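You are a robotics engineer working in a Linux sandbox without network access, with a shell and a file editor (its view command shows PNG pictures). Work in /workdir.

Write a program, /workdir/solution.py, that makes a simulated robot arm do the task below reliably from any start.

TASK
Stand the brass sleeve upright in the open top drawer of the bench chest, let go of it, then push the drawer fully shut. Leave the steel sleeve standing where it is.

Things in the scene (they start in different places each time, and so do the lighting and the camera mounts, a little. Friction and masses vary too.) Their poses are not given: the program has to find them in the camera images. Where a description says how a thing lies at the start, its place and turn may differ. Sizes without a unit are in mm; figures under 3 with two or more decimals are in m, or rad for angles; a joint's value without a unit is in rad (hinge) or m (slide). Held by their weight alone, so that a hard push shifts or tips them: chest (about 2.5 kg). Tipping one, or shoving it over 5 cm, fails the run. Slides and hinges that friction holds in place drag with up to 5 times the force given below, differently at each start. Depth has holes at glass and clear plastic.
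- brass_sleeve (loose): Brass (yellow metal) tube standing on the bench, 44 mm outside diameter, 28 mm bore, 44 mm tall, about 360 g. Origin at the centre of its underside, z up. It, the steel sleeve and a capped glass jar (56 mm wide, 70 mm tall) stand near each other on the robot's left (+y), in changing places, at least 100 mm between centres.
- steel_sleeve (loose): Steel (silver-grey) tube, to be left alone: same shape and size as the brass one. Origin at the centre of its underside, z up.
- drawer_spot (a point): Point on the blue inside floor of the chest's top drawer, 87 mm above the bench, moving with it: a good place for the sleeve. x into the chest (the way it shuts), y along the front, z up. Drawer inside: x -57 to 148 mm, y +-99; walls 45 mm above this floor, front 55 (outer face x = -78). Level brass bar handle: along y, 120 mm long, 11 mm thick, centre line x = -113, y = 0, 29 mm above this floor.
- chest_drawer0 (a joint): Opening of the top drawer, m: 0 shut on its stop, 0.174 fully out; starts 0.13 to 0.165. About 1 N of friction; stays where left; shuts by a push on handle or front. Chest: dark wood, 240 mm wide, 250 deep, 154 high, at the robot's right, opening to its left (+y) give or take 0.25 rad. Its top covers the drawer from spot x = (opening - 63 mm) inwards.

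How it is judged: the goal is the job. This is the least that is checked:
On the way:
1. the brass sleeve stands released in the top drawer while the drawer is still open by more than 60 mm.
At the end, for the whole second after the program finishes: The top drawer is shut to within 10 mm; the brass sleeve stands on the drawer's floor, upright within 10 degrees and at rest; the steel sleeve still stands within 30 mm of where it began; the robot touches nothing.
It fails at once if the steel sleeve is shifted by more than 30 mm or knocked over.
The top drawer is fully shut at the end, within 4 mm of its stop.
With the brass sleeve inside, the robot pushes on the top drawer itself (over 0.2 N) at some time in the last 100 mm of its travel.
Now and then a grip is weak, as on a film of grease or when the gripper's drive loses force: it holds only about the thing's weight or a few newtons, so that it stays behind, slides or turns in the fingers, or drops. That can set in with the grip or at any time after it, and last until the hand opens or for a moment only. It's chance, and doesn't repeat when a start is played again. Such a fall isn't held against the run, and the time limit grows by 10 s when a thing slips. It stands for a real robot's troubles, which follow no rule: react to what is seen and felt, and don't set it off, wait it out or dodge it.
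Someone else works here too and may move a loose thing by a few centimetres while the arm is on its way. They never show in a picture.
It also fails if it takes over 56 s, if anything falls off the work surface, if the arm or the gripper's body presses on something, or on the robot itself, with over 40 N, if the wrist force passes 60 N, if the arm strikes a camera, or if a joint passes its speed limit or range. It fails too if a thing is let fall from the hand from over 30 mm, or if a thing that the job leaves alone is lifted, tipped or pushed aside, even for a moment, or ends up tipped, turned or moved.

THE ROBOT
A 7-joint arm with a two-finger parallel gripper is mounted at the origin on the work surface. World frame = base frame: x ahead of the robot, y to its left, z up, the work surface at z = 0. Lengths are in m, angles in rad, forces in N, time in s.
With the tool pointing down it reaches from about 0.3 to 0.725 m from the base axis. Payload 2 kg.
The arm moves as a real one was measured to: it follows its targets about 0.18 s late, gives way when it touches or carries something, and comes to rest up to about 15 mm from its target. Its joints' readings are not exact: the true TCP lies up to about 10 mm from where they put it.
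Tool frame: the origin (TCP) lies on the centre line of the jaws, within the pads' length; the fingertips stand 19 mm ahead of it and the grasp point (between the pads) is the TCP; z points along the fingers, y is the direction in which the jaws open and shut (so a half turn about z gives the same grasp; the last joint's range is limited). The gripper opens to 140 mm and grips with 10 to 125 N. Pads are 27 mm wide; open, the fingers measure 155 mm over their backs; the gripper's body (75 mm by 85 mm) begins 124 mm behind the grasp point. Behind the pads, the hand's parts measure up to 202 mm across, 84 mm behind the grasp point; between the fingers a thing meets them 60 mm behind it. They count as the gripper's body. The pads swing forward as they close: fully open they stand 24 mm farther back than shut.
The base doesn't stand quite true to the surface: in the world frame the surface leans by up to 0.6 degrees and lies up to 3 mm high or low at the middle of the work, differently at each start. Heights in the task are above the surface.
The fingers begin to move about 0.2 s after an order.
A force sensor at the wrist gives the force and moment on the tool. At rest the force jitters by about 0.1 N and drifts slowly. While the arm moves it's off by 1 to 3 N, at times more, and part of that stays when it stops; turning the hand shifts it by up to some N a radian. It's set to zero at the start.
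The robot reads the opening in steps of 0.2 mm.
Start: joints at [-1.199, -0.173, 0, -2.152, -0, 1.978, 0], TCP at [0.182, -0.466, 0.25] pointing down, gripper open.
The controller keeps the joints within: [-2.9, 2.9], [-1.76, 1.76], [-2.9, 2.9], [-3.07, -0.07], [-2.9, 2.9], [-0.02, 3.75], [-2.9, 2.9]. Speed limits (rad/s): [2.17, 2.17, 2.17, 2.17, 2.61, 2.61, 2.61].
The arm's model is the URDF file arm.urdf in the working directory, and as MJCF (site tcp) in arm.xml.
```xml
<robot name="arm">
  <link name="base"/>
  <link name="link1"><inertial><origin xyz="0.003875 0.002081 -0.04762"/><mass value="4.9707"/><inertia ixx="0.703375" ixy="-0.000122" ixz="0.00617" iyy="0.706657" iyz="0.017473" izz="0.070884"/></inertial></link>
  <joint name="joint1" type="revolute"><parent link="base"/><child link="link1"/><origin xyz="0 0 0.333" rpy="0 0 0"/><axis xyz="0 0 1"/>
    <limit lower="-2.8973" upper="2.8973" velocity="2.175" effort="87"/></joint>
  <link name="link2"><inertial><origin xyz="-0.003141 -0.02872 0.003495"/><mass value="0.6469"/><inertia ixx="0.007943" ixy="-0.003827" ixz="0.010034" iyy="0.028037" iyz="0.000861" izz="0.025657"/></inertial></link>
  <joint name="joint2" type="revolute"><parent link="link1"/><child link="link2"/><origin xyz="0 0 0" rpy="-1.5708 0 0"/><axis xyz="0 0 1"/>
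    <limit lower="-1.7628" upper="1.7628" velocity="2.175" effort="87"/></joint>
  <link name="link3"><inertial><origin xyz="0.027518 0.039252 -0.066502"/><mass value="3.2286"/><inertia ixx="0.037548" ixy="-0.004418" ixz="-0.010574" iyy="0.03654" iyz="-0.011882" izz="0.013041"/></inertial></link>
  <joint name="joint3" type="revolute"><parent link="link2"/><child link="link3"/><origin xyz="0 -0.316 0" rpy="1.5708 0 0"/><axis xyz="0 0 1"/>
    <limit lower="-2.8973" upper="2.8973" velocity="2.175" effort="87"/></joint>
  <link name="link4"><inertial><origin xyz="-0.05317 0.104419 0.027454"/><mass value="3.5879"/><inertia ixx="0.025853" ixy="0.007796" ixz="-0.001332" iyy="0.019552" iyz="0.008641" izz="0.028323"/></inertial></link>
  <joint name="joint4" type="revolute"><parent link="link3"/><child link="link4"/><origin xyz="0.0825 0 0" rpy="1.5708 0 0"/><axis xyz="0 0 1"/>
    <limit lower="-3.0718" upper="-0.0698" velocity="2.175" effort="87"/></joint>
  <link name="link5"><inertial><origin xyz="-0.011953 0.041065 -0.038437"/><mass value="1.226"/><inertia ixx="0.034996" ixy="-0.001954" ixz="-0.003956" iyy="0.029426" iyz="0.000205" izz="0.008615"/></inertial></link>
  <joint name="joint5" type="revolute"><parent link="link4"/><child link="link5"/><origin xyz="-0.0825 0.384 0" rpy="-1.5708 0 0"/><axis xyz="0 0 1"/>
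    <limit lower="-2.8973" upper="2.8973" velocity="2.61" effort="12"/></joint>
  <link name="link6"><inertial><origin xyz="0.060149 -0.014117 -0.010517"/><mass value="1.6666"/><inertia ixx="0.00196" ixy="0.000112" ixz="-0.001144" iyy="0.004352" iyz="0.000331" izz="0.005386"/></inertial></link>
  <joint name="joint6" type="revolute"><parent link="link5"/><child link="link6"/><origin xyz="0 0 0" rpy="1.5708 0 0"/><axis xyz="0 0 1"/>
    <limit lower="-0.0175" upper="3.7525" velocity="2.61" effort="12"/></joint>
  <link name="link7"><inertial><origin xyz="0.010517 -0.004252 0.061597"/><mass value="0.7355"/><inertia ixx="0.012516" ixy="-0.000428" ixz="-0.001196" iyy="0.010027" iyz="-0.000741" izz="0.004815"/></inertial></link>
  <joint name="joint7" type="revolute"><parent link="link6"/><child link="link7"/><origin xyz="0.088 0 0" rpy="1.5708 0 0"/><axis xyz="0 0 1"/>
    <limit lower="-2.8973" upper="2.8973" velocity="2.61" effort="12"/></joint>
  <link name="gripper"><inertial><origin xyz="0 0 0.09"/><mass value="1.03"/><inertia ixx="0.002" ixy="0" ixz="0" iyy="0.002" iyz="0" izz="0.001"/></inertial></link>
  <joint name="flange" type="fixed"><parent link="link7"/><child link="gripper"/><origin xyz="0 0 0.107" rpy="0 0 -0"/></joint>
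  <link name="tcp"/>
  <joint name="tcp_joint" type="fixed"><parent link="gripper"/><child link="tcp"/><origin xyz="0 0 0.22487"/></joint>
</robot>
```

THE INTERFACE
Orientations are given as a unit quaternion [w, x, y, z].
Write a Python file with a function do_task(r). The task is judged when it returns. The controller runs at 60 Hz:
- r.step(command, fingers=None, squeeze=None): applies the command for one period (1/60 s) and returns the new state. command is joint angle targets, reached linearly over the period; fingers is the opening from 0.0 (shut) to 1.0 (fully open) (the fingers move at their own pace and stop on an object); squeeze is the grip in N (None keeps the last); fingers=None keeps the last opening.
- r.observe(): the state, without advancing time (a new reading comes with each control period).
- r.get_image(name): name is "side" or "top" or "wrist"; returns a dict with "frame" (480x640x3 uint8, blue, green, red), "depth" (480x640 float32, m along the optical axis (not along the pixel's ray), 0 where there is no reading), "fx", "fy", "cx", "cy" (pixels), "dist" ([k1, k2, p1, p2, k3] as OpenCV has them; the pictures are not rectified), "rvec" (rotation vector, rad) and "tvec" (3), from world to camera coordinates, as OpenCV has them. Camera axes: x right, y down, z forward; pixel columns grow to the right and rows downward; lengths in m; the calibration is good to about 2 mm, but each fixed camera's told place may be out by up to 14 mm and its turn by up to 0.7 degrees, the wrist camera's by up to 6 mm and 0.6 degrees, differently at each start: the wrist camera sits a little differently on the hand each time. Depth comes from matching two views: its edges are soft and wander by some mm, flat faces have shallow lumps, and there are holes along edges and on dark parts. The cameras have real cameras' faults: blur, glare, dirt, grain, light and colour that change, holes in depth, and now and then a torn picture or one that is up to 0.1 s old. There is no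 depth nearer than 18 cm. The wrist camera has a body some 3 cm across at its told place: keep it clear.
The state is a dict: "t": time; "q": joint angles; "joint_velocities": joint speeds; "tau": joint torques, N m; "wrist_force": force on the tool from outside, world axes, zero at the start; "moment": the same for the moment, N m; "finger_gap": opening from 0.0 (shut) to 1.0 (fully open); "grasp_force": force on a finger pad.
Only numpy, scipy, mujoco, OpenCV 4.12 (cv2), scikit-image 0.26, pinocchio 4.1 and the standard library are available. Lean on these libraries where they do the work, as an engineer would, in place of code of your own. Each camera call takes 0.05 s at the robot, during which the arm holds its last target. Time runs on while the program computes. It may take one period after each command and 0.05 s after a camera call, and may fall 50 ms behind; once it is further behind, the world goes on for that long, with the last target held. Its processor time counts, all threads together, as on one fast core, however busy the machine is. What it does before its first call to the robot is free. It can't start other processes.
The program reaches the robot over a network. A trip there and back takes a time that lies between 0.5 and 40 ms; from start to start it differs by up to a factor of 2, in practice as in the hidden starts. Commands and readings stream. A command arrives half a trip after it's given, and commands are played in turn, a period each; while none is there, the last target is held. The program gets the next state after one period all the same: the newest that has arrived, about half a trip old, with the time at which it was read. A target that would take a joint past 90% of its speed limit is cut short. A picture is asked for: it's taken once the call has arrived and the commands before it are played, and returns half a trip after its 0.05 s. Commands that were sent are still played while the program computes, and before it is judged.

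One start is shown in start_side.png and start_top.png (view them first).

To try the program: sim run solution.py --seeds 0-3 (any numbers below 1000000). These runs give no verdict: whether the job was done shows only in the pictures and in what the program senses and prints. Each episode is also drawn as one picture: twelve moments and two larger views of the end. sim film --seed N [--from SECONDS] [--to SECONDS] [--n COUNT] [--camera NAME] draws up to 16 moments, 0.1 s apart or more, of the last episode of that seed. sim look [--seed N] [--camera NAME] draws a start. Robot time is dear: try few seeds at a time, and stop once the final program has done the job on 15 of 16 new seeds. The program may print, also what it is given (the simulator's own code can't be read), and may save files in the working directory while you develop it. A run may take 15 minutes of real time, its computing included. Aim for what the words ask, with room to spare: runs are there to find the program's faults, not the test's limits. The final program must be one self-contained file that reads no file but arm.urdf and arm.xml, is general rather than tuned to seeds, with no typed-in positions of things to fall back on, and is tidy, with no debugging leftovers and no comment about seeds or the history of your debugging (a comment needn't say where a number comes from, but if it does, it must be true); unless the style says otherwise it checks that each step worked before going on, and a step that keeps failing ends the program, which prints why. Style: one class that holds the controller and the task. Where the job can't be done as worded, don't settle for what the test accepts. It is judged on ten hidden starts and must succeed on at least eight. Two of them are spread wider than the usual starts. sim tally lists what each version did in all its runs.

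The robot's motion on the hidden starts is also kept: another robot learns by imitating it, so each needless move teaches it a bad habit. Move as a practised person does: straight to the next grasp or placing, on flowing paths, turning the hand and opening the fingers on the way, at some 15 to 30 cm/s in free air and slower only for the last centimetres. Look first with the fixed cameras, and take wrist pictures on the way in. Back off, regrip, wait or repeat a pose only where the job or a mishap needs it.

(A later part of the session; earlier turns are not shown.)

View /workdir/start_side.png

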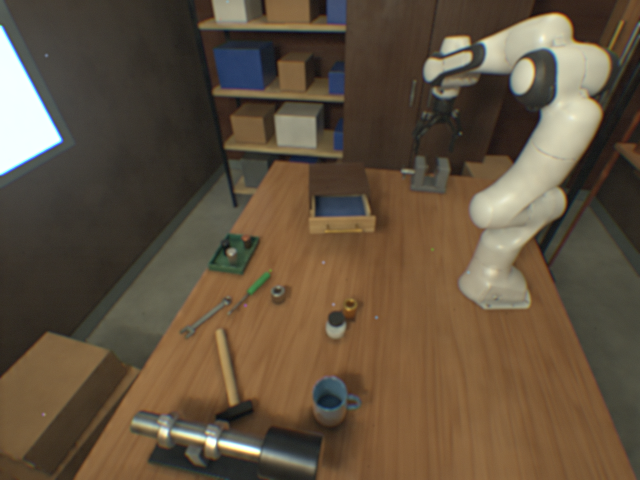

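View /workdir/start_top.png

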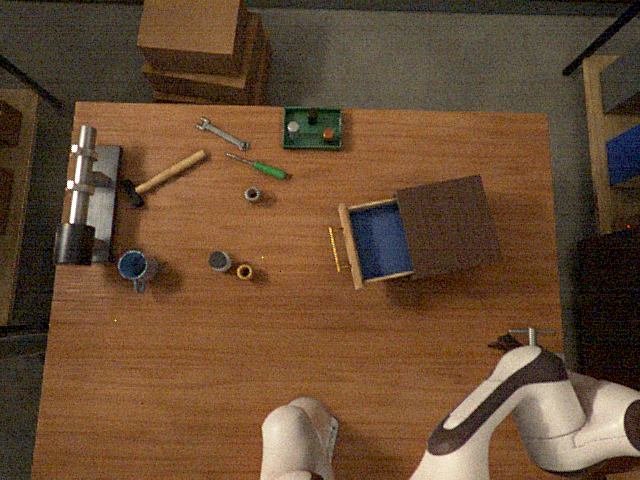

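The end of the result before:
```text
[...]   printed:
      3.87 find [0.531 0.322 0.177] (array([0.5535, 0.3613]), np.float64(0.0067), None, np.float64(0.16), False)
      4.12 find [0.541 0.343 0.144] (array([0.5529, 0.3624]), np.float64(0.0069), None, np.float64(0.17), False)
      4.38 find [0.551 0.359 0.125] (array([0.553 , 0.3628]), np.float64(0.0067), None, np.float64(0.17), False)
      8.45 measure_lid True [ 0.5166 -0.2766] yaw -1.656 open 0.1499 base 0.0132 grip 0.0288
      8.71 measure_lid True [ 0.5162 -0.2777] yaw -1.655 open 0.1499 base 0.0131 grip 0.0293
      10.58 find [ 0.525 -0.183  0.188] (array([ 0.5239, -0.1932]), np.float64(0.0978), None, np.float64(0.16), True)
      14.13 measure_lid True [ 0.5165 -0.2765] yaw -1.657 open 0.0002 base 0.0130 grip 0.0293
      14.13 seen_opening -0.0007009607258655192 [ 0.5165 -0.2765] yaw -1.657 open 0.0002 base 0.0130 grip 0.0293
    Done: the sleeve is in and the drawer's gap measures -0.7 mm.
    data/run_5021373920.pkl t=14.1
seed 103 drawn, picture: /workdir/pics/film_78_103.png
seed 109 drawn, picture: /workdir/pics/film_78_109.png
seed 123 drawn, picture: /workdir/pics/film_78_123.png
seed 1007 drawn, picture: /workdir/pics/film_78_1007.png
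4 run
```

```bash
cd /workdir && cat solution.py | sed -n 1,520p
```

```bash
cd /workdir && cat solution.py | sed -n 521,1100p; awk 'length>120' solution.py; sim tally
```

```text
"""Stand the brass sleeve in the chest's open top drawer, then push the drawer shut.

The top camera gives the layout; wrist pictures taken on the way in give the exact places.
A hand pose is [x, y, z, yaw, tilt]: yaw is the heading of the tool's x axis and tilt a turn
about the jaws' axis, 0 when pointing straight down. Units are m, rad, s and N.
"""
from collections import deque
from types import SimpleNamespace

import cv2
import mujoco
import numpy as np
from scipy import ndimage, optimize, spatial, stats
from scipy.spatial.transform import Rotation

DT = 1 / 60

# Sleeve
RADIUS, BORE, LENGTH, WEIGHT = 0.022, 0.014, 0.044, 3.5
MIN_CONTRAST = 0.15          # of a rim against its bore, from the top camera
MIN_YELLOW = 0.08            # yellowness that parts brass from steel

# Chest: heights above the bench, and places along the drawer from its spot
FLOOR_H, HANDLE_H, WALL_H, FRONT_H, CHEST_H = 0.087, 0.116, 0.132, 0.142, 0.154
HANDLE_X, FACE_X, INSIDE_X, LID_X = -0.1185, -0.078, -0.057, -0.063
INSIDE_Y, CHEST_WIDTH, CHEST_DEPTH = 0.099, 0.240, 0.250
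LEAST_OPENING = 0.080        # at which the sleeve still goes in with room to spare

# Hand
FULL_GAP, OPEN_GAP, RELEASE_GAP, TIGHT_GAP, PUSH_GAP = 0.140, 0.080, 0.068, 0.057, 0.030
HELD_GAP = (0.034, 0.050)    # the pads give a little under the squeeze
PAD_HALF = 0.0135
PUSH_X = HANDLE_X - PAD_HALF  # the hand's place along the drawer as the pads touch the handle
SQUEEZE = 60.0
HAND_BOXES = np.array([      # centre and half size in the tool frame, at OPEN_GAP
    [0, 0, -0.010, 0.014, 0.048, 0.029],       # pads
    [0, 0, -0.050, 0.018, 0.070, 0.015],       # knuckles
    [0, 0, -0.095, 0.020, 0.090, 0.030],       # linkage
    [0, 0, -0.185, 0.043, 0.060, 0.061],       # body
    [-0.072, -0.02, -0.204, 0.03, 0.04, 0.03],  # camera
    [0, 0, -0.330, 0.090, 0.090, 0.085]])      # wrist
LEAST_ROOM = -0.003          # between those boxes and an obstacle, whose edges look wider than they are

# The arm behaves as springs and dampers at the joints and at the flange, with dry friction.
JOINT_STIFFNESS, FLANGE_STIFFNESS = np.diag([40, 30, 50, 25, 35, 25, 10]), np.diag([400] * 3 + [15] * 3)
JOINT_DAMPING, FLANGE_DAMPING = np.diag([5, 6, 5, 5, 3, 2, 1.5]), np.diag([37] * 3 + [2] * 3)
FRICTION = np.array([0.6, 0.95, 0.0, 1.0, 0.4, 0.37, 0.45])
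BANDWIDTH = 17.0             # of the critically damped filter that leads the arm after its target
LAG_TAPS = (0.11, 0.16, 0.24)  # the arm is near the mean of its targets this long ago

# Motion
FAST, MEDIUM, SLOW = 0.27, 0.15, 0.04
ACCELERATION, TURN_ACCELERATION, MAX_TURN_RATE, MAX_JOINT_RATE = 0.9, 4.0, 1.4, 1.5
BASE_RADIUS = 0.33           # paths bend round this circle about the base
REACH = 0.755                # no goal lies farther from the base
TRAVEL_H, HOVER_H, GRASP_H = 0.205, 0.110, 0.028
CARRY_H = 0.220              # clears the drawer's front even with the sleeve slid to the fingertips
LEAVE_H = 0.190              # clears it with the hand empty
HALF_TURN = np.radians(np.arange(-90, 91, 15))
LEAN = np.pi / 4             # tilt either way that turns a lying sleeve upright

# Map of the bench, as seen from the top camera
CELL = 0.002
MAP_X, MAP_Y = np.meshgrid(np.arange(0.15, 0.9, CELL), np.arange(-0.5, 0.6, CELL))


def heading(angle):
    return np.array([np.cos(angle), np.sin(angle)])


def distance(a, b):
    """Distance between two points as seen from above."""
    return float(np.hypot(a[0] - b[0], a[1] - b[1]))


def to_frame(points, origin, angle):
    """Horizontal coordinates of points in a frame at origin, turned by angle."""
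    dx, dy = points[..., 0] - origin[0], points[..., 1] - origin[1]
    return dx * np.cos(angle) + dy * np.sin(angle), dy * np.cos(angle) - dx * np.sin(angle)


def hand_rotation(pose):
    return Rotation.from_euler("ZXY", [pose[3], np.pi, pose[4]]).as_matrix()


def box_distance(excess):
    """Signed distance to a box, from how far each coordinate exceeds its half size."""
    return np.linalg.norm(np.maximum(excess, 0), axis=-1) + np.minimum(excess.max(axis=-1), 0)


def tube_distance(points, centre, axis):
    """Signed distance from points to the surface of a sleeve."""
    offset = points - centre
    along = (offset * axis).sum(axis=1)
    radial = np.linalg.norm(offset - along[:, None] * axis, axis=1)
    return box_distance(np.c_[abs(radial - (RADIUS + BORE) / 2) - (RADIUS - BORE) / 2,
                              abs(along) - LENGTH / 2])


def yellowness(colour):
    blue, green, red = np.moveaxis(np.asarray(colour, float), -1, 0)
    return (np.minimum(green, red) - blue) / (blue + green + red + 1)


def ring(inner, outer):
    """The map cells between two radii, as a filter kernel."""
    reach = int(outer / CELL) + 1
    radius = CELL * np.hypot(*np.mgrid[-reach:reach + 1, -reach:reach + 1])
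    return np.uint8((radius >= inner) & (radius <= outer))


def ring_mean(image, inner, outer):
    """Mean of a map over a ring about each cell."""
    kernel = ring(inner, outer)
    return cv2.filter2D(np.float32(image), -1, np.float32(kernel / kernel.sum()))


class SleeveStower:
    """The arm's controller, its perception and the task."""

    def __init__(self, robot):
        cv2.setNumThreads(1)
        self.model = mujoco.MjModel.from_xml_path("arm.xml")
        self.data = mujoco.MjData(self.model)
        self.robot = robot
        self.state = robot.observe()
        self.joints = np.array(self.state["q"])
        self.led, self.led_rate = self.joints.copy(), np.zeros(7)  # self.joints, smoothed
        self.tcp, self.tool = self.forward(self.joints)

        self.pose = np.r_[self.tcp, np.arctan2(self.tool[1, 0], self.tool[0, 0]), 0.0]
        self.start, self.goal = self.pose.copy(), self.pose.copy()
        self.velocity = np.zeros(5)
        self.speed, self.climb, self.turn_rate = FAST, FAST, MAX_TURN_RATE
        self.trail = deque([np.r_[self.state["t"], self.tcp]], maxlen=30)
        self.forces = deque([np.zeros(3)], maxlen=20)
        self.trim, self.trimming = np.zeros(3), True
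        self.fingers, self.holding, self.lost_at = FULL_GAP, False, None

        self.rays = {}
        self.mount = None        # wrist camera to tool frame
        self.mount_error = np.zeros(3)
        self.chest = None        # yaw, lid (middle of the top's front edge), opening, base (bench z)
        self.obstacles = None    # x, y and height of points on the other things on the bench
        self.untried = []        # other places that may hold the brass sleeve, until it has been seen
        self.grip_height = GRASP_H

    # ------------------------------------------------------------------ control

    def forward(self, joints):
        self.data.qpos[:] = joints
        mujoco.mj_kinematics(self.model, self.data)
        return self.data.site_xpos[0].copy(), self.data.site_xmat[0].reshape(3, 3).copy()

    def inverse(self, pose, joints, iterations=2):
        """Joint angles for a pose; the spare freedom draws joints 3 and 5 towards zero."""
        rotation, jacobian = hand_rotation(pose), np.zeros((6, 7))
        low, high = self.model.jnt_range.T
        for _ in range(iterations):
            position, current = self.forward(joints)
            mujoco.mj_comPos(self.model, self.data)
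            mujoco.mj_jacSite(self.model, self.data, jacobian[:3], jacobian[3:], 0)
            error = np.r_[pose[:3] - position, cv2.Rodrigues(rotation @ current.T)[0].ravel()]
            step = -0.02 * joints * [0, 0, 1, 0, 1, 0, 0]
            damped = jacobian @ jacobian.T + 1e-4 * np.eye(6)
            step += jacobian.T @ np.linalg.solve(damped, error - jacobian @ step)
            joints = np.clip(joints + np.clip(step, -0.5, 0.5), low + 0.08, high - 0.08)
        return joints

    def rehearse(self, joints, *poses):
        """The joints after going through the poses; None if that nears a limit or a singularity."""
        low, high = self.model.jnt_range.T
        for start, end in zip(poses, poses[1:]):
            for pose in np.linspace(start, end, 11)[1:]:
                before, joints = joints, self.inverse(pose, joints, 6)
                near_limit = np.any((joints < low + 0.2) | (joints > high - 0.2))
                awkward = joints[3] > -0.8 or abs(joints[4]) > 1.5 or joints[5] > 3.3
                if near_limit or awkward or abs(joints - before).max() > 0.4:
                    return None
        return joints

    def aim(self, xy=None, z=None, yaw=None, tilt=None, speed=FAST):
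        """Change parts of the goal. The hand flows into the new course at the next steps."""
        if xy is not None:
            self.goal[:2], self.speed = xy[:2] * min(1, REACH / np.linalg.norm(xy[:2])), speed
        if z is not None:
            self.goal[2], self.climb = z, speed
        if yaw is not None or tilt is not None:
            self.goal[3] = self.goal[3] if yaw is None else yaw
            self.goal[4] = self.goal[4] if tilt is None else tilt
            duration = max(0.85 * distance(self.goal, self.pose) / self.speed, 0.3)
            rate = np.linalg.norm(self.goal[3:] - self.pose[3:]) / duration
            self.turn_rate = np.clip(rate, 0.5, MAX_TURN_RATE)

    def halt(self):
        """Stop where the hand is now, dropping the lead that the target has on it."""
        self.goal[:3] = self.pose[:3] = self.tcp
        self.velocity[:3] = 0

    def course(self):
        """Vector to the goal, turned aside where the straight line would pass near the base."""
        here, ahead = self.pose[:2], self.goal - self.pose
        radius, length = np.linalg.norm(here), np.linalg.norm(ahead[:2])
        keep_out = min(BASE_RADIUS, radius, np.linalg.norm(self.goal[:2]))
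        inward = np.arctan2(-here[1], -here[0])
        bearing = np.arctan2(*to_frame(ahead, (0, 0), inward)[::-1])
        tangent = np.arcsin(keep_out / radius)
        if abs(bearing) < tangent and length > radius * np.cos(bearing):
            ahead[:2] = length * heading(inward + np.copysign(tangent, bearing))
        return ahead

    def advance_pose(self):
        """Move the target one period towards the goal within the speed and acceleration limits."""
        ahead, wanted = self.course(), np.zeros(5)
        groups = ((slice(0, 2), self.speed, ACCELERATION), (slice(2, 3), self.climb, ACCELERATION),
                  (slice(3, 5), self.turn_rate, TURN_ACCELERATION))
        for part, limit, acceleration in groups:
            length, ease = np.linalg.norm(ahead[part]), 0.05 * acceleration
            braking = np.sqrt(1.7 * acceleration * length + ease ** 2) - ease
            wanted[part] = ahead[part] * min(limit, braking) / max(length, 1e-9)
        wanted[:3] *= FAST / max(np.linalg.norm(wanted[:3]), FAST)
        for part, _, acceleration in groups:
            change = wanted[part] - self.velocity[part]
            self.velocity[part] += change * min(1, acceleration * DT / max(np.linalg.norm(change), 1e-9))
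        self.pose += self.velocity * DT

    def update_trim(self):
        """Integrate away the error that friction and load leave, but not the lag along the path."""
        trail = np.array(self.trail)
        times = self.state["t"] - np.array(LAG_TAPS)
        past = np.array([np.interp(times, trail[:, 0], column) for column in trail[:, 1:].T])
        error = past.mean(axis=1) - self.tcp
        motion = (past[:, 0] - past[:, -1]) / (LAG_TAPS[-1] - LAG_TAPS[0])
        error -= motion * (motion @ error) / (motion @ motion + 0.03 ** 2)
        self.trim = np.clip(self.trim + 2.5 * DT * np.clip(error, -0.006, 0.006), -0.02, 0.02)

    def command(self):
        """Joint targets that lead the arm smoothly, set ahead by what inertia, friction and load take."""
        acceleration = BANDWIDTH ** 2 * (self.joints - self.led) - 2 * BANDWIDTH * self.led_rate
        self.led_rate += acceleration * DT
        self.led += self.led_rate * DT
        flange, torque = np.zeros((6, 7)), np.zeros(7)
        self.data.qpos[:] = self.led
        mujoco.mj_forward(self.model, self.data)
        mujoco.mj_jacBody(self.model, self.data, flange[:3], flange[3:], self.model.body("gripper").id)
        mujoco.mj_mulM(self.model, self.data, torque, np.clip(acceleration, -3, 3))
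        torque += (JOINT_DAMPING + flange.T @ FLANGE_DAMPING @ flange) @ self.led_rate
        torque += FRICTION * np.tanh(self.led_rate / 0.02) + flange[2] * WEIGHT * self.holding
        ahead = np.linalg.solve(JOINT_STIFFNESS + flange.T @ FLANGE_STIFFNESS @ flange, torque)
        low, high = self.model.jnt_range.T
        return np.clip(self.led + ahead, low + 0.05, high - 0.05)

    def step(self):
        self.advance_pose()
        if self.trimming:
            self.update_trim()
        change = self.inverse(self.pose + np.r_[self.trim, 0, 0], self.joints) - self.joints
        share = min(1, MAX_JOINT_RATE * DT / max(abs(change).max(), 1e-9))
        self.joints = self.joints + share * change
        self.pose -= (1 - share) * self.velocity * DT
        self.trail.append(np.r_[self.state["t"], self.pose[:3]])
        self.state = self.robot.step(self.command(), self.fingers / FULL_GAP, SQUEEZE)
        self.tcp, self.tool = self.forward(self.state["q"])
        self.forces.append(self.state["wrist_force"])
        if self.holding and self.gap < HELD_GAP[0]:
            self.holding, self.lost_at = False, self.tcp.copy()
            self.mishap("the sleeve slipped from the fingers")

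    def run(self, done=None, timeout=8.0):
        """Step until done() or the timeout. False at once if a held sleeve is lost."""
        end, was_holding = self.state["t"] + timeout, self.holding
        while self.state["t"] < end and not (done and done()):
            self.step()
            if was_holding and not self.holding:
                return False
        return True

    def arrived(self, tolerance=0.006):
        turned = abs(self.tool - hand_rotation(self.goal)).max() < 0.06
        return turned and np.linalg.norm(self.tcp - self.goal[:3]) < tolerance

    @property
    def gap(self):
        return self.state["finger_gap"] * FULL_GAP

    @property
    def force(self):
        return np.mean(list(self.forces)[-4:], axis=0)

    @property
    def resting_force(self):
        """The sensor's recent level, against which a touch is felt."""
        return np.median(self.forces, axis=0)

    # ------------------------------------------------------------------ pictures

    @staticmethod
    def intrinsics(picture):
        return np.array([[picture["fx"], 0, picture["cx"]], [0, picture["fy"], picture["cy"]], [0, 0, 1]])

    @staticmethod
    def camera_to_world(picture):
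        rotation = cv2.Rodrigues(np.asarray(picture["rvec"], float))[0].T
        return np.c_[rotation, -rotation @ np.ravel(picture["tvec"])]

    def camera_points(self, name, picture, stride):
        """Points in the camera's frame for every stride-th pixel, and which have a reading."""
        depth = picture["depth"][::stride, ::stride]
        if name not in self.rays:
            rows, columns = stride * np.indices(depth.shape, np.float32)
            flat = cv2.undistortPoints(np.dstack([columns, rows]).reshape(-1, 1, 2),
                                       self.intrinsics(picture), np.asarray(picture["dist"], float))
            self.rays[name] = np.float32(np.dstack([flat.reshape(*depth.shape, 2), np.ones_like(depth)]))
        return self.rays[name] * depth[..., None], depth > 0

    @staticmethod
    def above_bench(points, valid):
        """Height of each point above a plane fitted to the bench; None if too little of it shows."""
        sample = points[valid & (abs(points[..., 2]) < 0.045) & (points[..., 0] > 0.15)]
        if len(sample) < 800:
            return None
        sample = sample[::len(sample) // 800].astype(float)
        design = np.c_[sample[:, :2], np.ones(len(sample))]
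        plane = np.array([0, 0, np.median(sample[:, 2])])
        for share in (80, 75, 70, 70):
            error = abs(design @ plane - sample[:, 2])
            close = error <= np.percentile(error, share)
            plane = np.linalg.lstsq(design[close], sample[close, 2], rcond=None)[0]
        return points[..., 2] - np.float32(points[..., 0] * plane[0] + points[..., 1] * plane[1] + plane[2])

    def calibrate_wrist(self):
        """Measure the wrist camera's sideways error from where it sees the open pads."""
        picture = self.robot.get_image("wrist")
        pose = self.camera_to_world(picture)
        self.mount = self.tool.T @ np.c_[pose[:, :3], pose[:, 3] - self.tcp]
        points, valid = self.camera_points("wrist", picture, 2)
        x, y, z = cv2.transform(points, self.mount)[valid].T
        pads = (abs(x) < 0.03) & (z < 0) & (abs(abs(y) - self.gap / 2) < 0.015)
        facing = pads & (y > 0)  # the camera sees this pad's inner face
        if facing.sum() > 40:
            error = [np.percentile(x[pads], 5) + PAD_HALF, np.median(y[facing]) - self.gap / 2, 0]
            self.mount_error = np.clip(error, -0.008, 0.008)

    def look(self):
        """Points with height and colour on the things the wrist camera sees, or None.

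        Points on and between the fingers are kept apart, in the tool frame.
        """
        picture = self.robot.get_image("wrist")
        points, valid = self.camera_points("wrist", picture, 2)
        in_tool = cv2.transform(points, self.mount)
        at_hand = (abs(in_tool[..., 0]) < 0.035) & (in_tool[..., 2] < 0.035)
        hand_points = in_tool[valid & at_hand] - self.mount_error
        valid &= ~at_hand
        pose = self.camera_to_world(picture)
        pose[:, 3] -= self.tool @ self.mount_error
        points = cv2.transform(points, pose)
        height = self.above_bench(points, valid)
        if height is None:
            return None
        valid &= height > 0.012
        frame = cv2.blur(picture["frame"], (2, 2))[::2, ::2]
        # Glare lays a grey veil over the picture: the darkest value nearby shows how much.
        darkest = cv2.erode(frame, np.ones((25, 25), np.uint8))[valid].min(axis=1, keepdims=True)
        return SimpleNamespace(points=points[valid], height=height[valid], at_hand=hand_points,
                               colour=frame[valid] - 0.8 * darkest)

    def survey(self):
        """The top camera's view, with height and colour also as maps at the level of a sleeve's rim."""
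        pictures = [self.robot.get_image("top") for _ in range(3)]
        picture = dict(pictures[-1])
        for key in ("frame", "depth"):
            a, b, c = (shot[key] for shot in pictures)
            picture[key] = np.maximum(np.minimum(a, b), np.minimum(np.maximum(a, b), c))
        points, valid = self.camera_points("top", picture, 1)
        points = cv2.transform(points, self.camera_to_world(picture))
        height = self.above_bench(points, valid)
        if height is None:
            raise RuntimeError("the top camera does not see the bench")
        weight = np.float32(valid)
        # Wide holes in the depth count as half a sleeve high, so that one cannot hide a sleeve.
        smooth = ((cv2.GaussianBlur(height * weight, (0, 0), 1) + 0.02 * LENGTH / 2)
                  / (cv2.GaussianBlur(weight, (0, 0), 1) + 0.02))
        bench = float(np.median(points[valid & (abs(height) < 0.01)][::20, 2]))

        corners = np.array([[0, 0], [0, -1], [-1, -1], [-1, 0]]) % MAP_X.shape
        world = np.array([[MAP_X[i, j], MAP_Y[i, j], bench + LENGTH] for i, j in corners])
        pixels = cv2.projectPoints(world, picture["rvec"], picture["tvec"],
                                   self.intrinsics(picture), picture["dist"])[0]
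        warp = cv2.getPerspectiveTransform(np.float32(pixels), np.float32(corners[:, ::-1]))
        return SimpleNamespace(
            points=points, height=np.where(valid, height, 0), smooth=smooth, frame=picture["frame"], bench=bench,
            known_map=cv2.warpPerspective(weight, warp, MAP_X.shape[::-1]),
            height_map=cv2.warpPerspective(smooth, warp, MAP_X.shape[::-1]),
            colour_map=cv2.warpPerspective(picture["frame"], warp, MAP_X.shape[::-1]))

    # ------------------------------------------------------------------ finding things

    @staticmethod
    def rank_sleeves(scene):
        """Places of raised, unbroken rims round a dark bore in the top view, the most brass-like first."""
        rim = ring_mean(scene.colour_map, BORE, RADIUS - 0.001)
        bore = ring_mean(scene.colour_map, 0, BORE - 0.004)
        brightness = cv2.GaussianBlur(np.float32(scene.colour_map).sum(axis=2), (0, 0), 1)
        darkest_rim = cv2.erode(brightness, ring(0.017, 0.019))
        contrast = (darkest_rim - bore.sum(axis=2)) / (rim.sum(axis=2) + 1)
        raised = ring_mean(scene.height_map, BORE, RADIUS)
        score = contrast * (raised > 0.015) * (raised < 0.055) * (np.hypot(MAP_X, MAP_Y) < REACH + 0.02)
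        peaks = (score > MIN_CONTRAST) & (score == cv2.dilate(score, np.ones((25, 25), np.uint8)))
        yellow = yellowness(rim[peaks] - 0.8 * bore[peaks].min(axis=1, keepdims=True))
        merit = yellow * np.minimum(score[peaks], 0.4)
        return np.c_[MAP_X[peaks], MAP_Y[peaks]][np.argsort(-merit)]

    @staticmethod
    def find_chest(scene):
        """The chest in the top view: the tall outline round the drawer's blue floor."""
        points, height = scene.points, scene.height
        blue = (abs(height - FLOOR_H) < 0.012) & (scene.frame[..., 0] > scene.frame[..., 2])
        blue &= points[..., 1] < 0.15
        labels, _ = ndimage.label((scene.smooth > 0.06) & (scene.smooth < CHEST_H + 0.03))
        votes = np.bincount(labels[blue], minlength=2)[1:]
        if votes.max() < 300:
            return None
        body = labels == 1 + votes.argmax()
        tall = ndimage.binary_opening(body & (scene.smooth > 0.125), np.ones((3, 3))) & (height > 0.125)
        outline, floor = points[tall][:, :2].copy(), np.median(points[body & blue], axis=0)
        inward = outline.mean(axis=0) - floor[:2]
        rough, yaw = np.arctan2(inward[1], inward[0]), np.radians(cv2.minAreaRect(outline)[2])
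        yaw = rough + (yaw - rough + np.pi / 4) % (np.pi / 2) - np.pi / 4
        x, y = to_frame(outline, (0, 0), yaw)
        face, sides = np.percentile(x, 0.7), np.percentile(y, [1, 99])
        lid = np.percentile(x[(x > face + 0.04) & (abs(y - sides.mean()) < 0.07)], 1)
        return SimpleNamespace(yaw=yaw, opening=lid - face + FACE_X - LID_X, base=scene.bench,
                               lid=lid * heading(yaw) + sides.mean() * heading(yaw + np.pi / 2))

    def along_drawer(self, x):
        """The place on the drawer's centre line at x from its spot."""
        return self.chest.lid + (x - LID_X - self.chest.opening) * heading(self.chest.yaw)

    @property
    def spot(self):
        """Where the sleeve goes: the drawer's spot, or nearer the front if little of the floor is bare."""
        return self.along_drawer(min(0, (INSIDE_X + LID_X + self.chest.opening) / 2))

    def by_chest(self, place, margin):
        """Whether a place is beyond the handle, or less than the margin in front of it."""
        return to_frame(place, self.along_drawer(HANDLE_X), self.chest.yaw)[0] > -margin

    def in_drawer(self, points, margin=0.0):
        """Which points lie over the uncovered part of the drawer's floor."""
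        x, y = to_frame(points, self.along_drawer(0), self.chest.yaw)
        return ((x > INSIDE_X + margin) & (x < LID_X + self.chest.opening - margin)
                & (abs(y) < INSIDE_Y - margin))

    @staticmethod
    def near_edge(x, y):
        """Offset and slope of the low-x edge of a flat strip across the drawer, or None."""
        rows = np.arange(-0.08, 0.081, 0.016)
        bands = [(row, x[abs(y - row) < 0.008]) for row in rows]
        edge = np.array([(row, np.partition(band, 3)[3]) for row, band in bands if len(band) > 25])
        if len(edge) < 6:
            return None
        slope, offset = stats.siegelslopes(edge[:, 1], edge[:, 0])
        straight = np.median(abs(offset + slope * edge[:, 0] - edge[:, 1])) < 0.002
        return (offset, slope) if straight and abs(slope) < 0.15 else None

    def measure_lid(self, view):
        """Correct the chest's place and turn from the front edge of its top. True if that was seen."""
        if view is None:
            return False
        chest = self.chest
        x, y = to_frame(view.points, chest.lid, chest.yaw)
        top = (abs(view.height - CHEST_H - 0.002) < 0.007) & (abs(x) < 0.07) & (abs(y) < 0.17)
        edge = self.near_edge(x[top], y[top])
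        if edge is None or abs(edge[0]) > 0.045:
            return False
        chest.lid = chest.lid + edge[0] * heading(chest.yaw)
        chest.yaw -= np.arctan(edge[1])
        chest.base = float(np.median(view.points[top, 2])) - CHEST_H
        right, left = np.percentile(to_frame(view.points[top], chest.lid, chest.yaw)[1], [0.5, 99.5])
        if abs(left - right - CHEST_WIDTH) < 0.015:
            chest.lid = chest.lid + (left + right) / 2 * heading(chest.yaw + np.pi / 2)
        return True

    def seen_opening(self, view):
        """The opening that the outer edge of the drawer's front stands for, or None if that is not seen."""
        if view is None:
            return None
        x, y = to_frame(view.points, self.chest.lid, self.chest.yaw)
        front = (abs(view.height - FRONT_H) < 0.005) & (x > -0.23) & (x < 0)
        edge = self.near_edge(x[front], y[front])
        return None if edge is None else FACE_X - LID_X - edge[0]

    def locate_chest(self, view):
        """Correct the chest's place from its top, or failing that from the drawer's front."""
        opening = None if self.measure_lid(view) else self.seen_opening(view)
        if opening is not None and abs(opening - self.chest.opening) < 0.04:
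            self.chest.lid = self.chest.lid + (self.chest.opening - opening) * heading(self.chest.yaw)

    def measure_grip(self, view):
        """Follow the held sleeve if its rim shows that it has slid down between the pads."""
        x, y, z = view.at_hand.T
        rim = z[(abs(y) < 0.008) & (x < -0.008)]
        if len(rim) > 30:
            self.grip_height = np.clip(np.percentile(rim, 20) + LENGTH, self.grip_height, LENGTH + 0.019)

    @staticmethod
    def fit_sleeve(points, may_lie):
        """Fit the tube to points on its upper part: misfit, centre and heading (None if standing)."""
        top = np.percentile(points[:, 2], 85)
        centre = np.r_[points[:, :2].mean(axis=0), top - LENGTH / 2]
        options = dict(loss="soft_l1", f_scale=0.001, x_scale="jac", max_nfev=12)
        fit = optimize.least_squares(lambda p: tube_distance(points, p, [0, 0, 1]), centre, **options)
        best = (np.percentile(abs(fit.fun), 85), fit.x, None)
        if may_lie:
            ridge = points[points[:, 2] > top - 0.003, :2]
            along = np.linalg.eigh(np.cov(ridge.T))[1][:, 1]
            fit = optimize.least_squares(lambda p: tube_distance(points, p[:3], np.r_[heading(p[3]), 0]),
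                                         np.r_[centre, np.arctan2(along[1], along[0])], **options)
            best = min(best, (np.percentile(abs(fit.fun), 85), fit.x[:3], fit.x[3]), key=lambda f: f[0])
```

```text
        return best

    def find_sleeve(self, view, near, reach, may_lie=False, known=None):
        """The brass sleeve within reach of a place in a wrist view, on the bench or in the drawer.

        Colour is not asked of a sleeve in the drawer, nor of one where the brass one was just seen.
        """
        if view is None:
            return None
        above = view.height - FLOOR_H * self.in_drawer(view.points, 0.008)
        x, y = to_frame(view.points, near, 0)
        chosen = (above > 0.031) & (above < LENGTH + 0.008) & (np.hypot(x, y) < reach + RADIUS)
        if chosen.sum() < 40:
            return None
        points, colours = view.points[chosen].astype(float), view.colour[chosen]
        cells = tuple(((points[:, :2] - points[:, :2].min(axis=0)) / 0.004).astype(int).T)
        grid = np.zeros([index.max() + 1 for index in cells], bool)
        grid[cells] = True
        labels = ndimage.label(grid, np.ones((3, 3)))[0][cells]
        found = []
        for label in np.flatnonzero(np.bincount(labels) >= 40):
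            blob, yellow = points[labels == label], np.median(yellowness(colours[labels == label]))
            size = np.ptp(np.percentile(blob[:, :2], [3, 97], axis=0), axis=0)
            stowed = bool(self.in_drawer(blob.mean(axis=0)))
            brass = yellow > MIN_YELLOW or stowed or (known and distance(blob.mean(axis=0), known.xy) < 0.02)
            if not brass or size.min() < 0.025 or size.max() > 0.065:
                continue
            misfit, centre, lying = self.fit_sleeve(blob[::len(blob) // 200 + 1], may_lie)
            if misfit < 0.0025:
                found.append(SimpleNamespace(xy=centre[:2], base=centre[2] - LENGTH / 2, lying=lying,
                                             yellow=yellow, stowed=stowed))
        return max(found, key=lambda sleeve: sleeve.yellow, default=None)

    # ------------------------------------------------------------------ choosing a grasp

    def others(self, points, height, sleeve_xy, least=1):
        """Points, as x, y and height above the bench, on things other than the chest and the sleeve.

        One is kept for each small cube that holds at least `least` of them.
        """
        keep = (height > 0.016) & (height < CHEST_H + 0.02)
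        things = np.c_[points[keep][:, :2], height[keep]]
        x, y = to_frame(things, self.along_drawer(0), self.chest.yaw)
        on_chest = (x > HANDLE_X - 0.015) & (abs(y) < CHEST_WIDTH / 2 + 0.02)
        things = things[~on_chest & (np.hypot(*to_frame(things, sleeve_xy, 0)) > RADIUS + 0.016)]
        cells = np.round(things / 0.008) @ [1e6, 1e3, 1]
        _, first, count = np.unique(cells, return_index=True, return_counts=True)
        return things[first[count >= least]]

    def all_obstacles(self):
        """The things on the bench, and points along the upper edges of the chest and its drawer."""
        lid, half = LID_X + self.chest.opening, CHEST_WIDTH / 2
        edges = [((HANDLE_X, -0.06), (HANDLE_X, 0.06), HANDLE_H), ((lid, -half), (lid, half), CHEST_H)]
        edges += [((x, -half), (x, half), FRONT_H) for x in (FACE_X, INSIDE_X)]
        for side in (-1, 1):
            edges += [((FACE_X, side * y), (lid, side * y), WALL_H) for y in (INSIDE_Y, INSIDE_Y + 0.008)]
            edges += [((lid, side * half), (lid + CHEST_DEPTH, side * half), CHEST_H)]
        local = np.vstack([np.linspace((*a, h), (*b, h), 25) for a, b, h in edges])
        world = np.column_stack(to_frame(local, (0, 0), -self.chest.yaw)) + self.along_drawer(0)
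        return np.vstack([self.obstacles, np.c_[world, local[:, 2]]])

    @staticmethod
    def clearance(obstacles, pose, gap=OPEN_GAP):
        """Least distance from obstacles to the hand as it comes down to a pose (z above the bench)."""
        offsets = obstacles - pose[:3]
        offsets = offsets[np.hypot(offsets[:, 0], offsets[:, 1]) < (0.4 if pose[4] else 0.15)]
        offsets = np.vstack([offsets, offsets[offsets[:, 2] > 0.05] - [0, 0, 0.05]])
        local = offsets @ hand_rotation(pose)
        sizes = HAND_BOXES[:, 3:].copy()
        sizes[:3, 1] += (gap - OPEN_GAP) / 2
        return box_distance(abs(local[:, None] - HAND_BOXES[:, :3]) - sizes).min(initial=1.0)

    @staticmethod
    def usable_yaws(xy, yaws):
        """Those that keep the last joint well inside its range."""
        return yaws[abs(np.arctan2(xy[1], xy[0]) - yaws) < 2.35]

    def best_yaw(self, xy, height, yaws, preferred, gap=OPEN_GAP):
        """Of the yaws for a grasp from above, the one nearest the preferred that leaves the hand room."""
        obstacles = self.all_obstacles()
        yaws = self.usable_yaws(xy, yaws)
        room = np.array([self.clearance(obstacles, np.r_[xy, height, yaw, 0], gap) for yaw in yaws])
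        best = np.argmax(np.minimum(room, 0.035) - 0.008 * abs(yaws - preferred))
        return yaws[best], room[best]

    def free_places(self, near):
        """Open places on the bench in easy reach, the roomiest and nearest first."""
        places = np.array([radius * heading(angle) for radius in (0.42, 0.48, 0.54, 0.60)
                           for angle in np.arange(0, 1.0, 0.12)])
        room = spatial.cKDTree(self.all_obstacles()[:, :2]).query(places)[0]
        merit = np.minimum(room, 0.15) - 0.15 * np.linalg.norm(places - near, axis=1)
        usable = (room > 0.07) & ~self.by_chest(places, 0.08)
        return places[usable][np.argsort(-merit[usable])]

    def leaning_poses(self, route, joints, xy, bench, yaws, tilts):
        """Tilted poses round a sleeve at xy that are free and can be reached after the route."""
        obstacles = self.all_obstacles()
        poses = [np.r_[xy, RADIUS, yaw, tilt] for yaw in self.usable_yaws(xy, yaws) for tilt in tilts]
        for pose in sorted(poses, key=lambda pose: np.linalg.norm(pose[3:] - route[-1][3:])):
            pose[:3] -= 0.008 * hand_rotation(pose)[:, 2]  # keeps the pads' corners off the bench
            if self.clearance(obstacles, pose) > 0.015:
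                pose[2] += bench
                above = np.r_[pose[:2], bench + TRAVEL_H, pose[3:]]
                there = self.rehearse(joints, *route, above, pose)
                if there is not None:
                    yield pose, above, there

    def plan_righting(self, sleeve):
        """Poses to take a lying sleeve with the hand tilted, and to stand it with the opposite tilt."""
        yaws = sleeve.lying + np.pi * np.arange(-2, 3)
        for grasp, above, joints in self.leaning_poses([self.pose], self.joints, sleeve.xy, sleeve.base,
                                                       yaws, (-LEAN, LEAN)):
            for place in self.free_places(sleeve.xy)[:6]:
                for release, over, there in self.leaning_poses([grasp, above], joints, place, sleeve.base,
                                                               grasp[3] + 2 * HALF_TURN, (-grasp[4],)):
                    if self.rehearse(there, release, over, np.r_[over[:4], 0]) is not None:
                        return grasp, release
        return None

    def plan_shifting(self, sleeve):
        """Poses to take a lying sleeve from above, by its sides or its ends, and lay it in the open."""
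        level = FLOOR_H * sleeve.stowed
        yaw, room = self.best_yaw(sleeve.xy, level + GRASP_H, sleeve.lying + np.pi / 2 * np.arange(-4, 5),
                                  self.pose[3], TIGHT_GAP)
        places = self.free_places(self.along_drawer(-0.35))
        if room < LEAST_ROOM or not len(places):
            raise RuntimeError("the sleeve lies where the hand has no room")
        # With its axis along the arm's sweep the sleeve is easiest to right afterwards.
        sweep = np.arctan2(places[0][1], places[0][0]) + np.pi / 2
        by_ends = abs(np.sin(yaw - sleeve.lying)) > 0.5
        return (np.r_[sleeve.xy, sleeve.base + GRASP_H, yaw, 0],
                np.r_[places[0], sleeve.base - level + GRASP_H, sweep - by_ends * np.pi / 2, 0])

    @property
    def drawer_yaw(self):
        """The hand's yaw with the jaws across the drawer and the camera on the chest's side."""
        return self.chest.yaw + np.pi

    # ------------------------------------------------------------------ skills

    def travel(self, xy, yaw=None, tilt=0.0):
        """Set off for a place, first rising clear of the chest's top."""
        self.trimming = True
        self.aim(z=self.chest.base + (CARRY_H if self.holding else TRAVEL_H))
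        kept = self.run(lambda: self.tcp[2] > self.chest.base + CHEST_H + 0.025)
        self.aim(xy=xy, yaw=yaw, tilt=tilt)
        if self.pose[2] > self.goal[2]:  # glide down along the way
            slope = (self.pose[2] - self.goal[2]) / (distance(self.pose, xy) + 0.01)
            self.climb = FAST * np.clip(slope, 0.04, 1)
        return kept

    def hover(self, pose):
        """Go to a stop above a pose. False if a held sleeve is lost on the way."""
        if not (self.travel(pose[:2], *pose[3:]) and self.run(lambda: self.arrived(0.01), timeout=6.0)):
            return False
        if not self.arrived(0.02):
            raise RuntimeError("the hand cannot get to where it has to be")
        return True

    def lower(self, z):
        """Lower the sleeve, the last part slowly, to land with the hand near z. True if that is felt."""
        resting = self.resting_force[2]
        self.aim(z=z - 0.025, speed=MEDIUM)
        self.run(lambda: self.pose[2] < z + 0.015 or self.force[2] > resting + 8)
        self.trimming = False
        self.aim(z=z - 0.025, speed=SLOW)
        self.run(lambda: self.force[2] > resting + 4 or self.pose[2] < z - 0.0245 or not self.holding, 3.0)
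        self.aim(z=self.pose[2] + 0.005, speed=MEDIUM)
        return self.holding and (self.force[2] > resting + 4 or self.mishap("the sleeve was not felt to land"))

    def close_on_sleeve(self, z, base):
        """Go down to z and grip the sleeve that rests at the level base. True if it is held firmly."""
        resting = self.resting_force[2]
        early = 0.003 if self.goal[4] else 0.009  # the fingers start late, so they are told on the way
        self.aim(z=z, speed=MEDIUM)
        self.run(lambda: self.tcp[2] < z + early or self.force[2] > resting + 10, timeout=3.0)
        if self.force[2] > resting + 10:
            self.halt()
            if self.tcp[2] > z + 0.009:
                return self.mishap("the fingers met something on the way down")
        self.fingers, self.trimming = 0.0, False
        self.run(lambda: self.state["grasp_force"] > 0.6 * SQUEEZE, timeout=0.9)
        self.holding = self.state["grasp_force"] > 0.6 * SQUEEZE and HELD_GAP[0] < self.gap < HELD_GAP[1]
        self.grip_height = self.tcp[2] - base
        return self.holding or self.mishap("no firm grip on the sleeve")

    def let_go(self, z):
        """Open the fingers, if they are shut, and start rising to z."""
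        self.holding, self.fingers = False, self.fingers or RELEASE_GAP
        self.run(lambda: self.gap > 2 * RADIUS + 0.008, timeout=1.5)
        self.trimming = True
        self.aim(z=z)

    def home_in(self, sleeve):
        """Come down over the standing sleeve, steered by wrist pictures. Where it is seen, or None."""
        by_chest, previous, misses = self.by_chest(sleeve.xy, 0.09), None, 0
        safe = CHEST_H + 0.025 if by_chest else HOVER_H  # the hand goes no lower until it is lined up
        self.run(lambda: distance(self.pose, self.goal) < 0.07 and abs(self.goal[3] - self.pose[3]) < 0.4)
        self.aim(z=min(sleeve.base + safe, self.pose[2]), speed=MEDIUM)
        self.run(lambda: distance(self.tcp, self.goal) < 0.025)
        for _ in range(20):
            view = self.look()
            if by_chest:
                self.locate_chest(view)
            seen = self.find_sleeve(view, sleeve.xy, 0.09, known=previous)
            if seen is None:
                misses += 1
                if misses == 6:
                    return None
                self.aim(z=sleeve.base + max(safe, HOVER_H + 0.015 * misses), speed=MEDIUM)
                if previous is None and misses > 1:  # it may be hidden behind the fingers
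                    self.aim(xy=self.goal[:2] + 0.025 * heading(self.goal[3]), speed=MEDIUM)
            else:
                self.untried = []
                self.aim(xy=seen.xy, speed=MEDIUM)
                if (previous is None or distance(seen.xy, previous.xy) > 0.01) and not self.make_room(view, seen):
                    return None
                steady = previous and distance(seen.xy, previous.xy) + abs(seen.base - previous.base) < 0.006
                lined_up = distance(self.tcp, seen.xy) < 0.016 and abs(self.goal[3] - self.pose[3]) < 0.15
                if steady and lined_up and self.tcp[2] < seen.base + HOVER_H + 0.025:
                    return seen
                self.aim(z=seen.base + (HOVER_H - 0.025 if lined_up else safe), speed=MEDIUM)
                sleeve = previous = seen
            self.run(timeout=0.25)
        return None

    def note_obstacles(self, view, sleeve):
        """Add what a wrist view shows to the obstacles, after shifting the known ones to match it."""
        seen = self.others(view.points, view.height, sleeve.xy, least=7)
        tree, shift = spatial.cKDTree(self.obstacles), np.zeros(3)
        for _ in range(15):
            gaps, nearest = tree.query(seen - shift, distance_upper_bound=0.035)
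            paired = np.isfinite(gaps)
            if paired.sum() >= 15:
                shift[:2] = np.mean(seen[paired] - self.obstacles[nearest[paired]], axis=0)[:2]
        known = self.obstacles + shift
        self.obstacles = np.vstack([self.others(known, known[:, 2], sleeve.xy), seen])

    def make_room(self, view, sleeve):
        """Turn the hand if its neighbours crowd the sleeve. False if no turn leaves the hand room."""
        self.note_obstacles(view, sleeve)
        yaw = self.goal[3]
        room = self.clearance(self.all_obstacles(), np.r_[sleeve.xy, GRASP_H, yaw, 0])
        if room < 0.012:
            yaw, room = self.best_yaw(sleeve.xy, GRASP_H, yaw + HALF_TURN, yaw)
            self.aim(yaw=yaw)
        return room > LEAST_ROOM

    def pick(self, sleeve):
        """Take the standing sleeve from above. True if it is held."""
        nearby = distance(self.tcp, sleeve.xy) < 0.04
        preferred = self.pose[3] if nearby else self.drawer_yaw - 0.3
        yaw, room = self.best_yaw(sleeve.xy, GRASP_H, preferred + HALF_TURN, preferred)
        if room < LEAST_ROOM:
            raise RuntimeError("the sleeve stands where the hand has no room")
        self.fingers = OPEN_GAP
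        if nearby:
            self.aim(xy=sleeve.xy, yaw=yaw, tilt=0.0)
        else:
            self.travel(sleeve.xy, yaw)
        sleeve = self.home_in(sleeve)
        if sleeve is None:
            return self.mishap("no brass sleeve stands free where it was expected")
        self.chest.base = sleeve.base
        return self.close_on_sleeve(sleeve.base + GRASP_H, sleeve.base)

    def place(self):
        """Carry the held sleeve over and stand it in the drawer. True if it was let go there."""
        lifted = self.tcp[2] + 0.045
        if self.by_chest(self.tcp, 0.08):
            lifted = self.chest.base + CHEST_H + 0.025
        self.trimming = True
        self.aim(z=self.chest.base + CARRY_H)
        if not self.run(lambda: self.tcp[2] > lifted):
            return False
        self.aim(xy=self.spot, yaw=self.drawer_yaw)
        if not self.run(lambda: distance(self.tcp, self.goal) < 0.04 and abs(self.goal[3] - self.pose[3]) < 0.3):
            return False
        previous = None
        for _ in range(10):
            view = self.look()
            if self.measure_lid(view):
                self.measure_grip(view)
                self.aim(xy=self.spot, yaw=self.drawer_yaw, speed=MEDIUM)
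                seen = np.r_[self.chest.lid, self.chest.base]
                steady = previous is not None and np.linalg.norm(seen - previous) < 0.006
                if steady and distance(self.tcp, self.goal) < 0.032:
                    break
                self.aim(z=self.chest.base + FRONT_H + self.grip_height, speed=MEDIUM)
                previous = seen
            if not self.run(timeout=0.25):
                return False
        else:
            raise RuntimeError("the wrist camera cannot find the chest")
        if not self.lower(self.chest.base + FLOOR_H + self.grip_height):
            return False
        self.let_go(self.chest.base + LEAVE_H)
        return True

    def check_stowed(self):
        """Rise from the sleeve and set off for the handle. True if it is seen standing in the drawer."""
        self.run(lambda: self.tcp[2] > self.chest.base + FRONT_H - 0.01)
        self.aim(xy=self.along_drawer(PUSH_X - 0.022))
        self.run(lambda: self.tcp[2] > self.goal[2] - 0.015)
        for _ in range(3):
            sleeve = self.find_sleeve(self.look(), self.spot, 0.1, may_lie=True)
            if sleeve is not None:
                return sleeve.stowed and sleeve.lying is None
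            self.run(timeout=0.1)
        return False

    def reach_handle(self):
        """Bring the nearly shut fingers down in front of the handle."""
        self.fingers = PUSH_GAP
        self.aim(xy=self.along_drawer(PUSH_X - 0.022), z=self.chest.base + LEAVE_H, yaw=self.drawer_yaw)
        self.run(lambda: distance(self.tcp, self.goal) < 0.045 and abs(self.goal[3] - self.pose[3]) < 0.1)
        self.aim(z=self.chest.base + HANDLE_H + 0.002, speed=0.18)
        self.run(lambda: self.tcp[2] < self.goal[2] + 0.025)

    def leave_handle(self):
        """Draw back from the handle and start rising."""
        self.aim(xy=self.tcp[:2] - 0.02 * heading(self.chest.yaw), speed=MEDIUM)
        self.run(timeout=0.1)
        self.trimming = True
        self.aim(z=self.chest.base + LEAVE_H)

    def push_drawer(self, opening):
        """Push the drawer in, the last part slowly, to an opening or until it is felt to meet its stop.

        The pads bear down a little on the handle, which helps the chest to hold on the bench.
        """
        inward, resting, drag = heading(self.chest.yaw), self.resting_force, deque([0.0], maxlen=12)
        target = self.along_drawer(PUSH_X + self.chest.opening - opening)
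        lowest, overrun = self.chest.base + HANDLE_H - 0.016, 0 if opening else 0.008
        for _ in range(int(4 / DT)):
            remaining = (target - self.tcp[:2]) @ inward
            drag.append(self.state["grasp_force"])
            at_stop = remaining < 0.01 and 0.1 < drag[0] < drag[-1] - 0.6
            if at_stop or remaining < -overrun or (resting - self.force)[:2] @ inward > 14:
                break
            far = (target - self.pose[:2]) @ inward > 0.016
            self.aim(xy=target + 0.04 * inward, speed=MEDIUM if far else SLOW)
            if drag[-1] > 0.1:
                self.trimming = False
                self.aim(z=lowest if self.force[2] < resting[2] + 2 else self.pose[2], speed=0.025)
            self.step()
        self.halt()
        self.chest.opening = max(opening + remaining, 0)

    def check_shut(self):
        """True if the drawer is seen to be shut once the hand has risen from the handle."""
        self.run(lambda: self.arrived(0.012), timeout=2.0)
        for _ in range(5):
            view = self.look()
            opening = self.seen_opening(view) if self.measure_lid(view) else None
            if opening is not None:
                self.chest.opening = opening
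                return opening < 0.002
            self.run(timeout=0.1)
        raise RuntimeError("cannot see whether the drawer is shut")

    # ------------------------------------------------------------------ mishaps

    def mishap(self, what):
        """Report a step that failed, and give False as its result."""
        print(f"{self.state['t']:.1f} s: {what}")
        return False

    def watch(self):
        """The sleeve once wrist pictures from here show it at rest, or None."""
        previous, misses = None, 0
        for _ in range(16):
            view = self.look()
            self.locate_chest(view)
            seen = self.find_sleeve(view, self.tcp, 0.35, may_lie=True)
            misses += seen is None
            if misses == 2:
                break
            if seen and previous and distance(seen.xy, previous.xy) < 0.003:
                self.note_obstacles(view, seen)
                return seen
            previous = seen
            self.run(timeout=0.2)
        return None

    def watch_over(self, xy):
        """Watch from above, with the place in the part of the picture that the fingers leave free."""
        place = xy + 0.09 * heading(self.drawer_yaw)
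        place *= max(1, BASE_RADIUS / np.linalg.norm(place))
        self.hover(np.r_[place, 0, self.drawer_yaw, 0])
        return self.watch()

    @staticmethod
    def new_bump(scene, first_scene):
        """The place, if any, where the top view shows something sleeve-like that was not there at first."""
        risen = np.clip(scene.height_map - first_scene.height_map, 0, 0.03) * scene.known_map
        tallest = cv2.dilate(np.maximum(scene.height_map, first_scene.height_map), np.ones((25, 25), np.uint8))
        risen = ring_mean(risen, 0, RADIUS) * (tallest < CHEST_H + 0.015) * (np.hypot(MAP_X, MAP_Y) > 0.25)
        risen *= ring_mean(scene.height_map - first_scene.height_map, 0, RADIUS) < LENGTH
        best = risen.argmax()
        return [np.array([MAP_X.flat[best], MAP_Y.flat[best]])] if risen.max() > 0.012 else []

    def places_to_search(self, lost_at, first_scene):
        """Likely places for the sleeve; for the last of them the arm first clears the top camera's view."""
        yield from self.untried
        yield from self.new_bump(self.survey(), first_scene)
        yield lost_at[:2]
        self.hover(np.r_[self.start[:2], 0, self.start[3] + np.pi / 2, 0])
        scene = self.survey()
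        yield from self.new_bump(scene, first_scene)
        yield from self.rank_sleeves(scene)[:2]

    def search(self, first_scene):
        """Open the hand, rise and find the sleeve again."""
        lost_at = self.tcp.copy() if self.lost_at is None else self.lost_at
        self.lost_at = None
        self.aim(xy=self.pose[:2] + 0.15 * self.velocity[:2], yaw=self.pose[3], tilt=self.pose[4])
        if abs(self.pose[4]) > 0.01 or self.by_chest(self.tcp, 0.05) or self.pose[2] > HOVER_H + 0.04:
            self.let_go(self.chest.base + TRAVEL_H)
            self.travel(self.goal[:2])
        else:
            self.let_go(self.chest.base + HOVER_H + 0.01)
        self.run(lambda: self.arrived(0.01), timeout=2.0)
        sleeve, places = self.watch(), self.places_to_search(lost_at, first_scene)
        while sleeve is None:
            place = next(places, None)
            if place is None:
                raise RuntimeError("the brass sleeve is nowhere to be seen")
            sleeve = self.watch_over(place)
        if np.linalg.norm(sleeve.xy) > REACH + 0.005:
            raise RuntimeError("the brass sleeve is out of reach")
        return sleeve

    def overhang(self, sleeve):
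        """How far the drawer should go in to free a sleeve beneath it, yet stay open enough."""
        x, y = to_frame(sleeve.xy, self.along_drawer(0), self.chest.yaw)
        room = self.clearance(self.all_obstacles(), np.r_[sleeve.xy, GRASP_H, self.drawer_yaw, 0])
        beneath = x > HANDLE_X - 0.035 and abs(y) < CHEST_WIDTH / 2 and (room < 0.008 or x > FACE_X)
        if sleeve.stowed or not beneath:
            return 0
        return min(x - HANDLE_X + 0.045, self.chest.opening - LEAST_OPENING)

    def uncover(self, sleeve):
        """Look closely at a sleeve that the drawer overhangs, and push that in a little. The sleeve as seen."""
        self.fingers = OPEN_GAP
        self.hover(np.r_[self.along_drawer(PUSH_X - 0.022), 0, self.drawer_yaw, 0])
        sleeve = self.watch() or sleeve
        push = self.overhang(sleeve)
        if push > 0.005:
            self.reach_handle()
            self.push_drawer(self.chest.opening - push)
            self.leave_handle()
            self.fingers = OPEN_GAP
            self.run(lambda: self.arrived(0.02), timeout=2.0)
        return sleeve

    def stand_up(self, sleeve):
        """Right a lying sleeve; where the tilted hand has no room, lay it in the open instead."""
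        plan = None if sleeve.stowed else self.plan_righting(sleeve)
        grasp, release = plan or self.plan_shifting(sleeve)
        self.fingers = OPEN_GAP if plan else TIGHT_GAP
        self.hover(grasp)
        if not plan:
            seen = self.find_sleeve(self.look(), sleeve.xy, 0.03, may_lie=True, known=sleeve)
            self.aim(xy=(seen or sleeve).xy)
        if self.close_on_sleeve(grasp[2], sleeve.base) and self.hover(release):
            self.lower(release[2])

    # ------------------------------------------------------------------ the task

    def first_look(self):
        """Survey the bench until the chest and a sleeve are both found."""
        for _ in range(3):
            scene = self.survey()
            self.chest, places = self.find_chest(scene), self.rank_sleeves(scene)
            if self.chest is not None and len(places):
                self.untried = list(places[1:2])
                self.obstacles = self.others(scene.points[::2, ::2], scene.height[::2, ::2], places[0])
                return scene, SimpleNamespace(xy=places[0], base=scene.bench, lying=None, stowed=False)
        raise RuntimeError("the top camera does not show both the open drawer and a sleeve")

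    def stow_sleeve(self):
        scene, sleeve = self.first_look()
        for _ in range(6):
            if self.overhang(sleeve) > 0.005:
                sleeve = self.uncover(sleeve)
            if sleeve.lying is not None:
                self.stand_up(sleeve)
            elif self.pick(sleeve) and self.place() and self.check_stowed():
                return
            sleeve = self.search(scene)
            if sleeve.stowed and sleeve.lying is None:
                return
        raise RuntimeError("the sleeve could not be stood in the drawer")

    def shut_drawer(self):
        for _ in range(3):
            self.reach_handle()
            self.push_drawer(0)
            self.leave_handle()
            if self.check_shut():
                return
            self.mishap(f"the drawer is still open by {1000 * self.chest.opening:.0f} mm")
        raise RuntimeError("the drawer does not shut")

    def do(self):
        try:
            self.calibrate_wrist()
            self.stow_sleeve()
            self.shut_drawer()
            print(f"Done: the sleeve is in and the drawer's gap measures {1000 * self.chest.opening:.1f} mm.")
        except RuntimeError as reason:
            self.halt()
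            self.run(timeout=0.3)
            print(f"Stopped: {reason}.")


def do_task(r):
    SleeveStower(r).do()
versions 1-7: 20 runs
version 8, dev.py: 3 runs, on seeds 10-12; peak wrist force 10 N, highest fall 163 mm, largest shift of a thing to be left alone 0 mm
version 9, dev.py: 2 runs, on seeds 11-12; peak wrist force 11 N, highest fall 158 mm, largest shift of a thing to be left alone 0 mm
version 10, dev.py: 1 runs, on seeds 13; peak wrist force 8 N, highest fall 77 mm, largest shift of a thing to be left alone 0 mm
version 11, dev.py: 1 runs, on seeds 14; peak wrist force 9 N, highest fall 0 mm, largest shift of a thing to be left alone 0 mm
version 12, dev.py: 1 runs, on seeds 13; peak wrist force 12 N, highest fall 84 mm, largest shift of a thing to be left alone 0 mm
version 13, dev.py: 6 runs, on seeds 15-20; peak wrist force 9 N, highest fall 0 mm, largest shift of a thing to be left alone 0 mm
version 14, dev.py: 3 runs, on seeds 6,8,20; peak wrist force 9 N, highest fall 0 mm, largest shift of a thing to be left alone 0 mm
version 15, dev.py: 3 runs, on seeds 11,21-22; peak wrist force 15 N, highest fall 143 mm, largest shift of a thing to be left alone 0 mm
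version 16, solution.py: 8 runs, on seeds 1000-1007; peak wrist force 10 N, highest fall 0 mm, largest shift of a thing to be left alone 0 mm
version 17, cap2.py: 25 runs, on seeds 100-123,1007; peak wrist force 0 N, highest fall 0 mm, largest shift of a thing to be left alone 0 mm
version 18, dev.py: 1 runs, on seeds 1006; peak wrist force 8 N, highest fall 0 mm, largest shift of a thing to be left alone 0 mm
version 19, dev.py: 4 runs, on seeds 103,109,123,1007; peak wrist force 10 N, highest fall 0 mm, largest shift of a thing to be left alone 0 mm
The program as it stands hasn't run.
```

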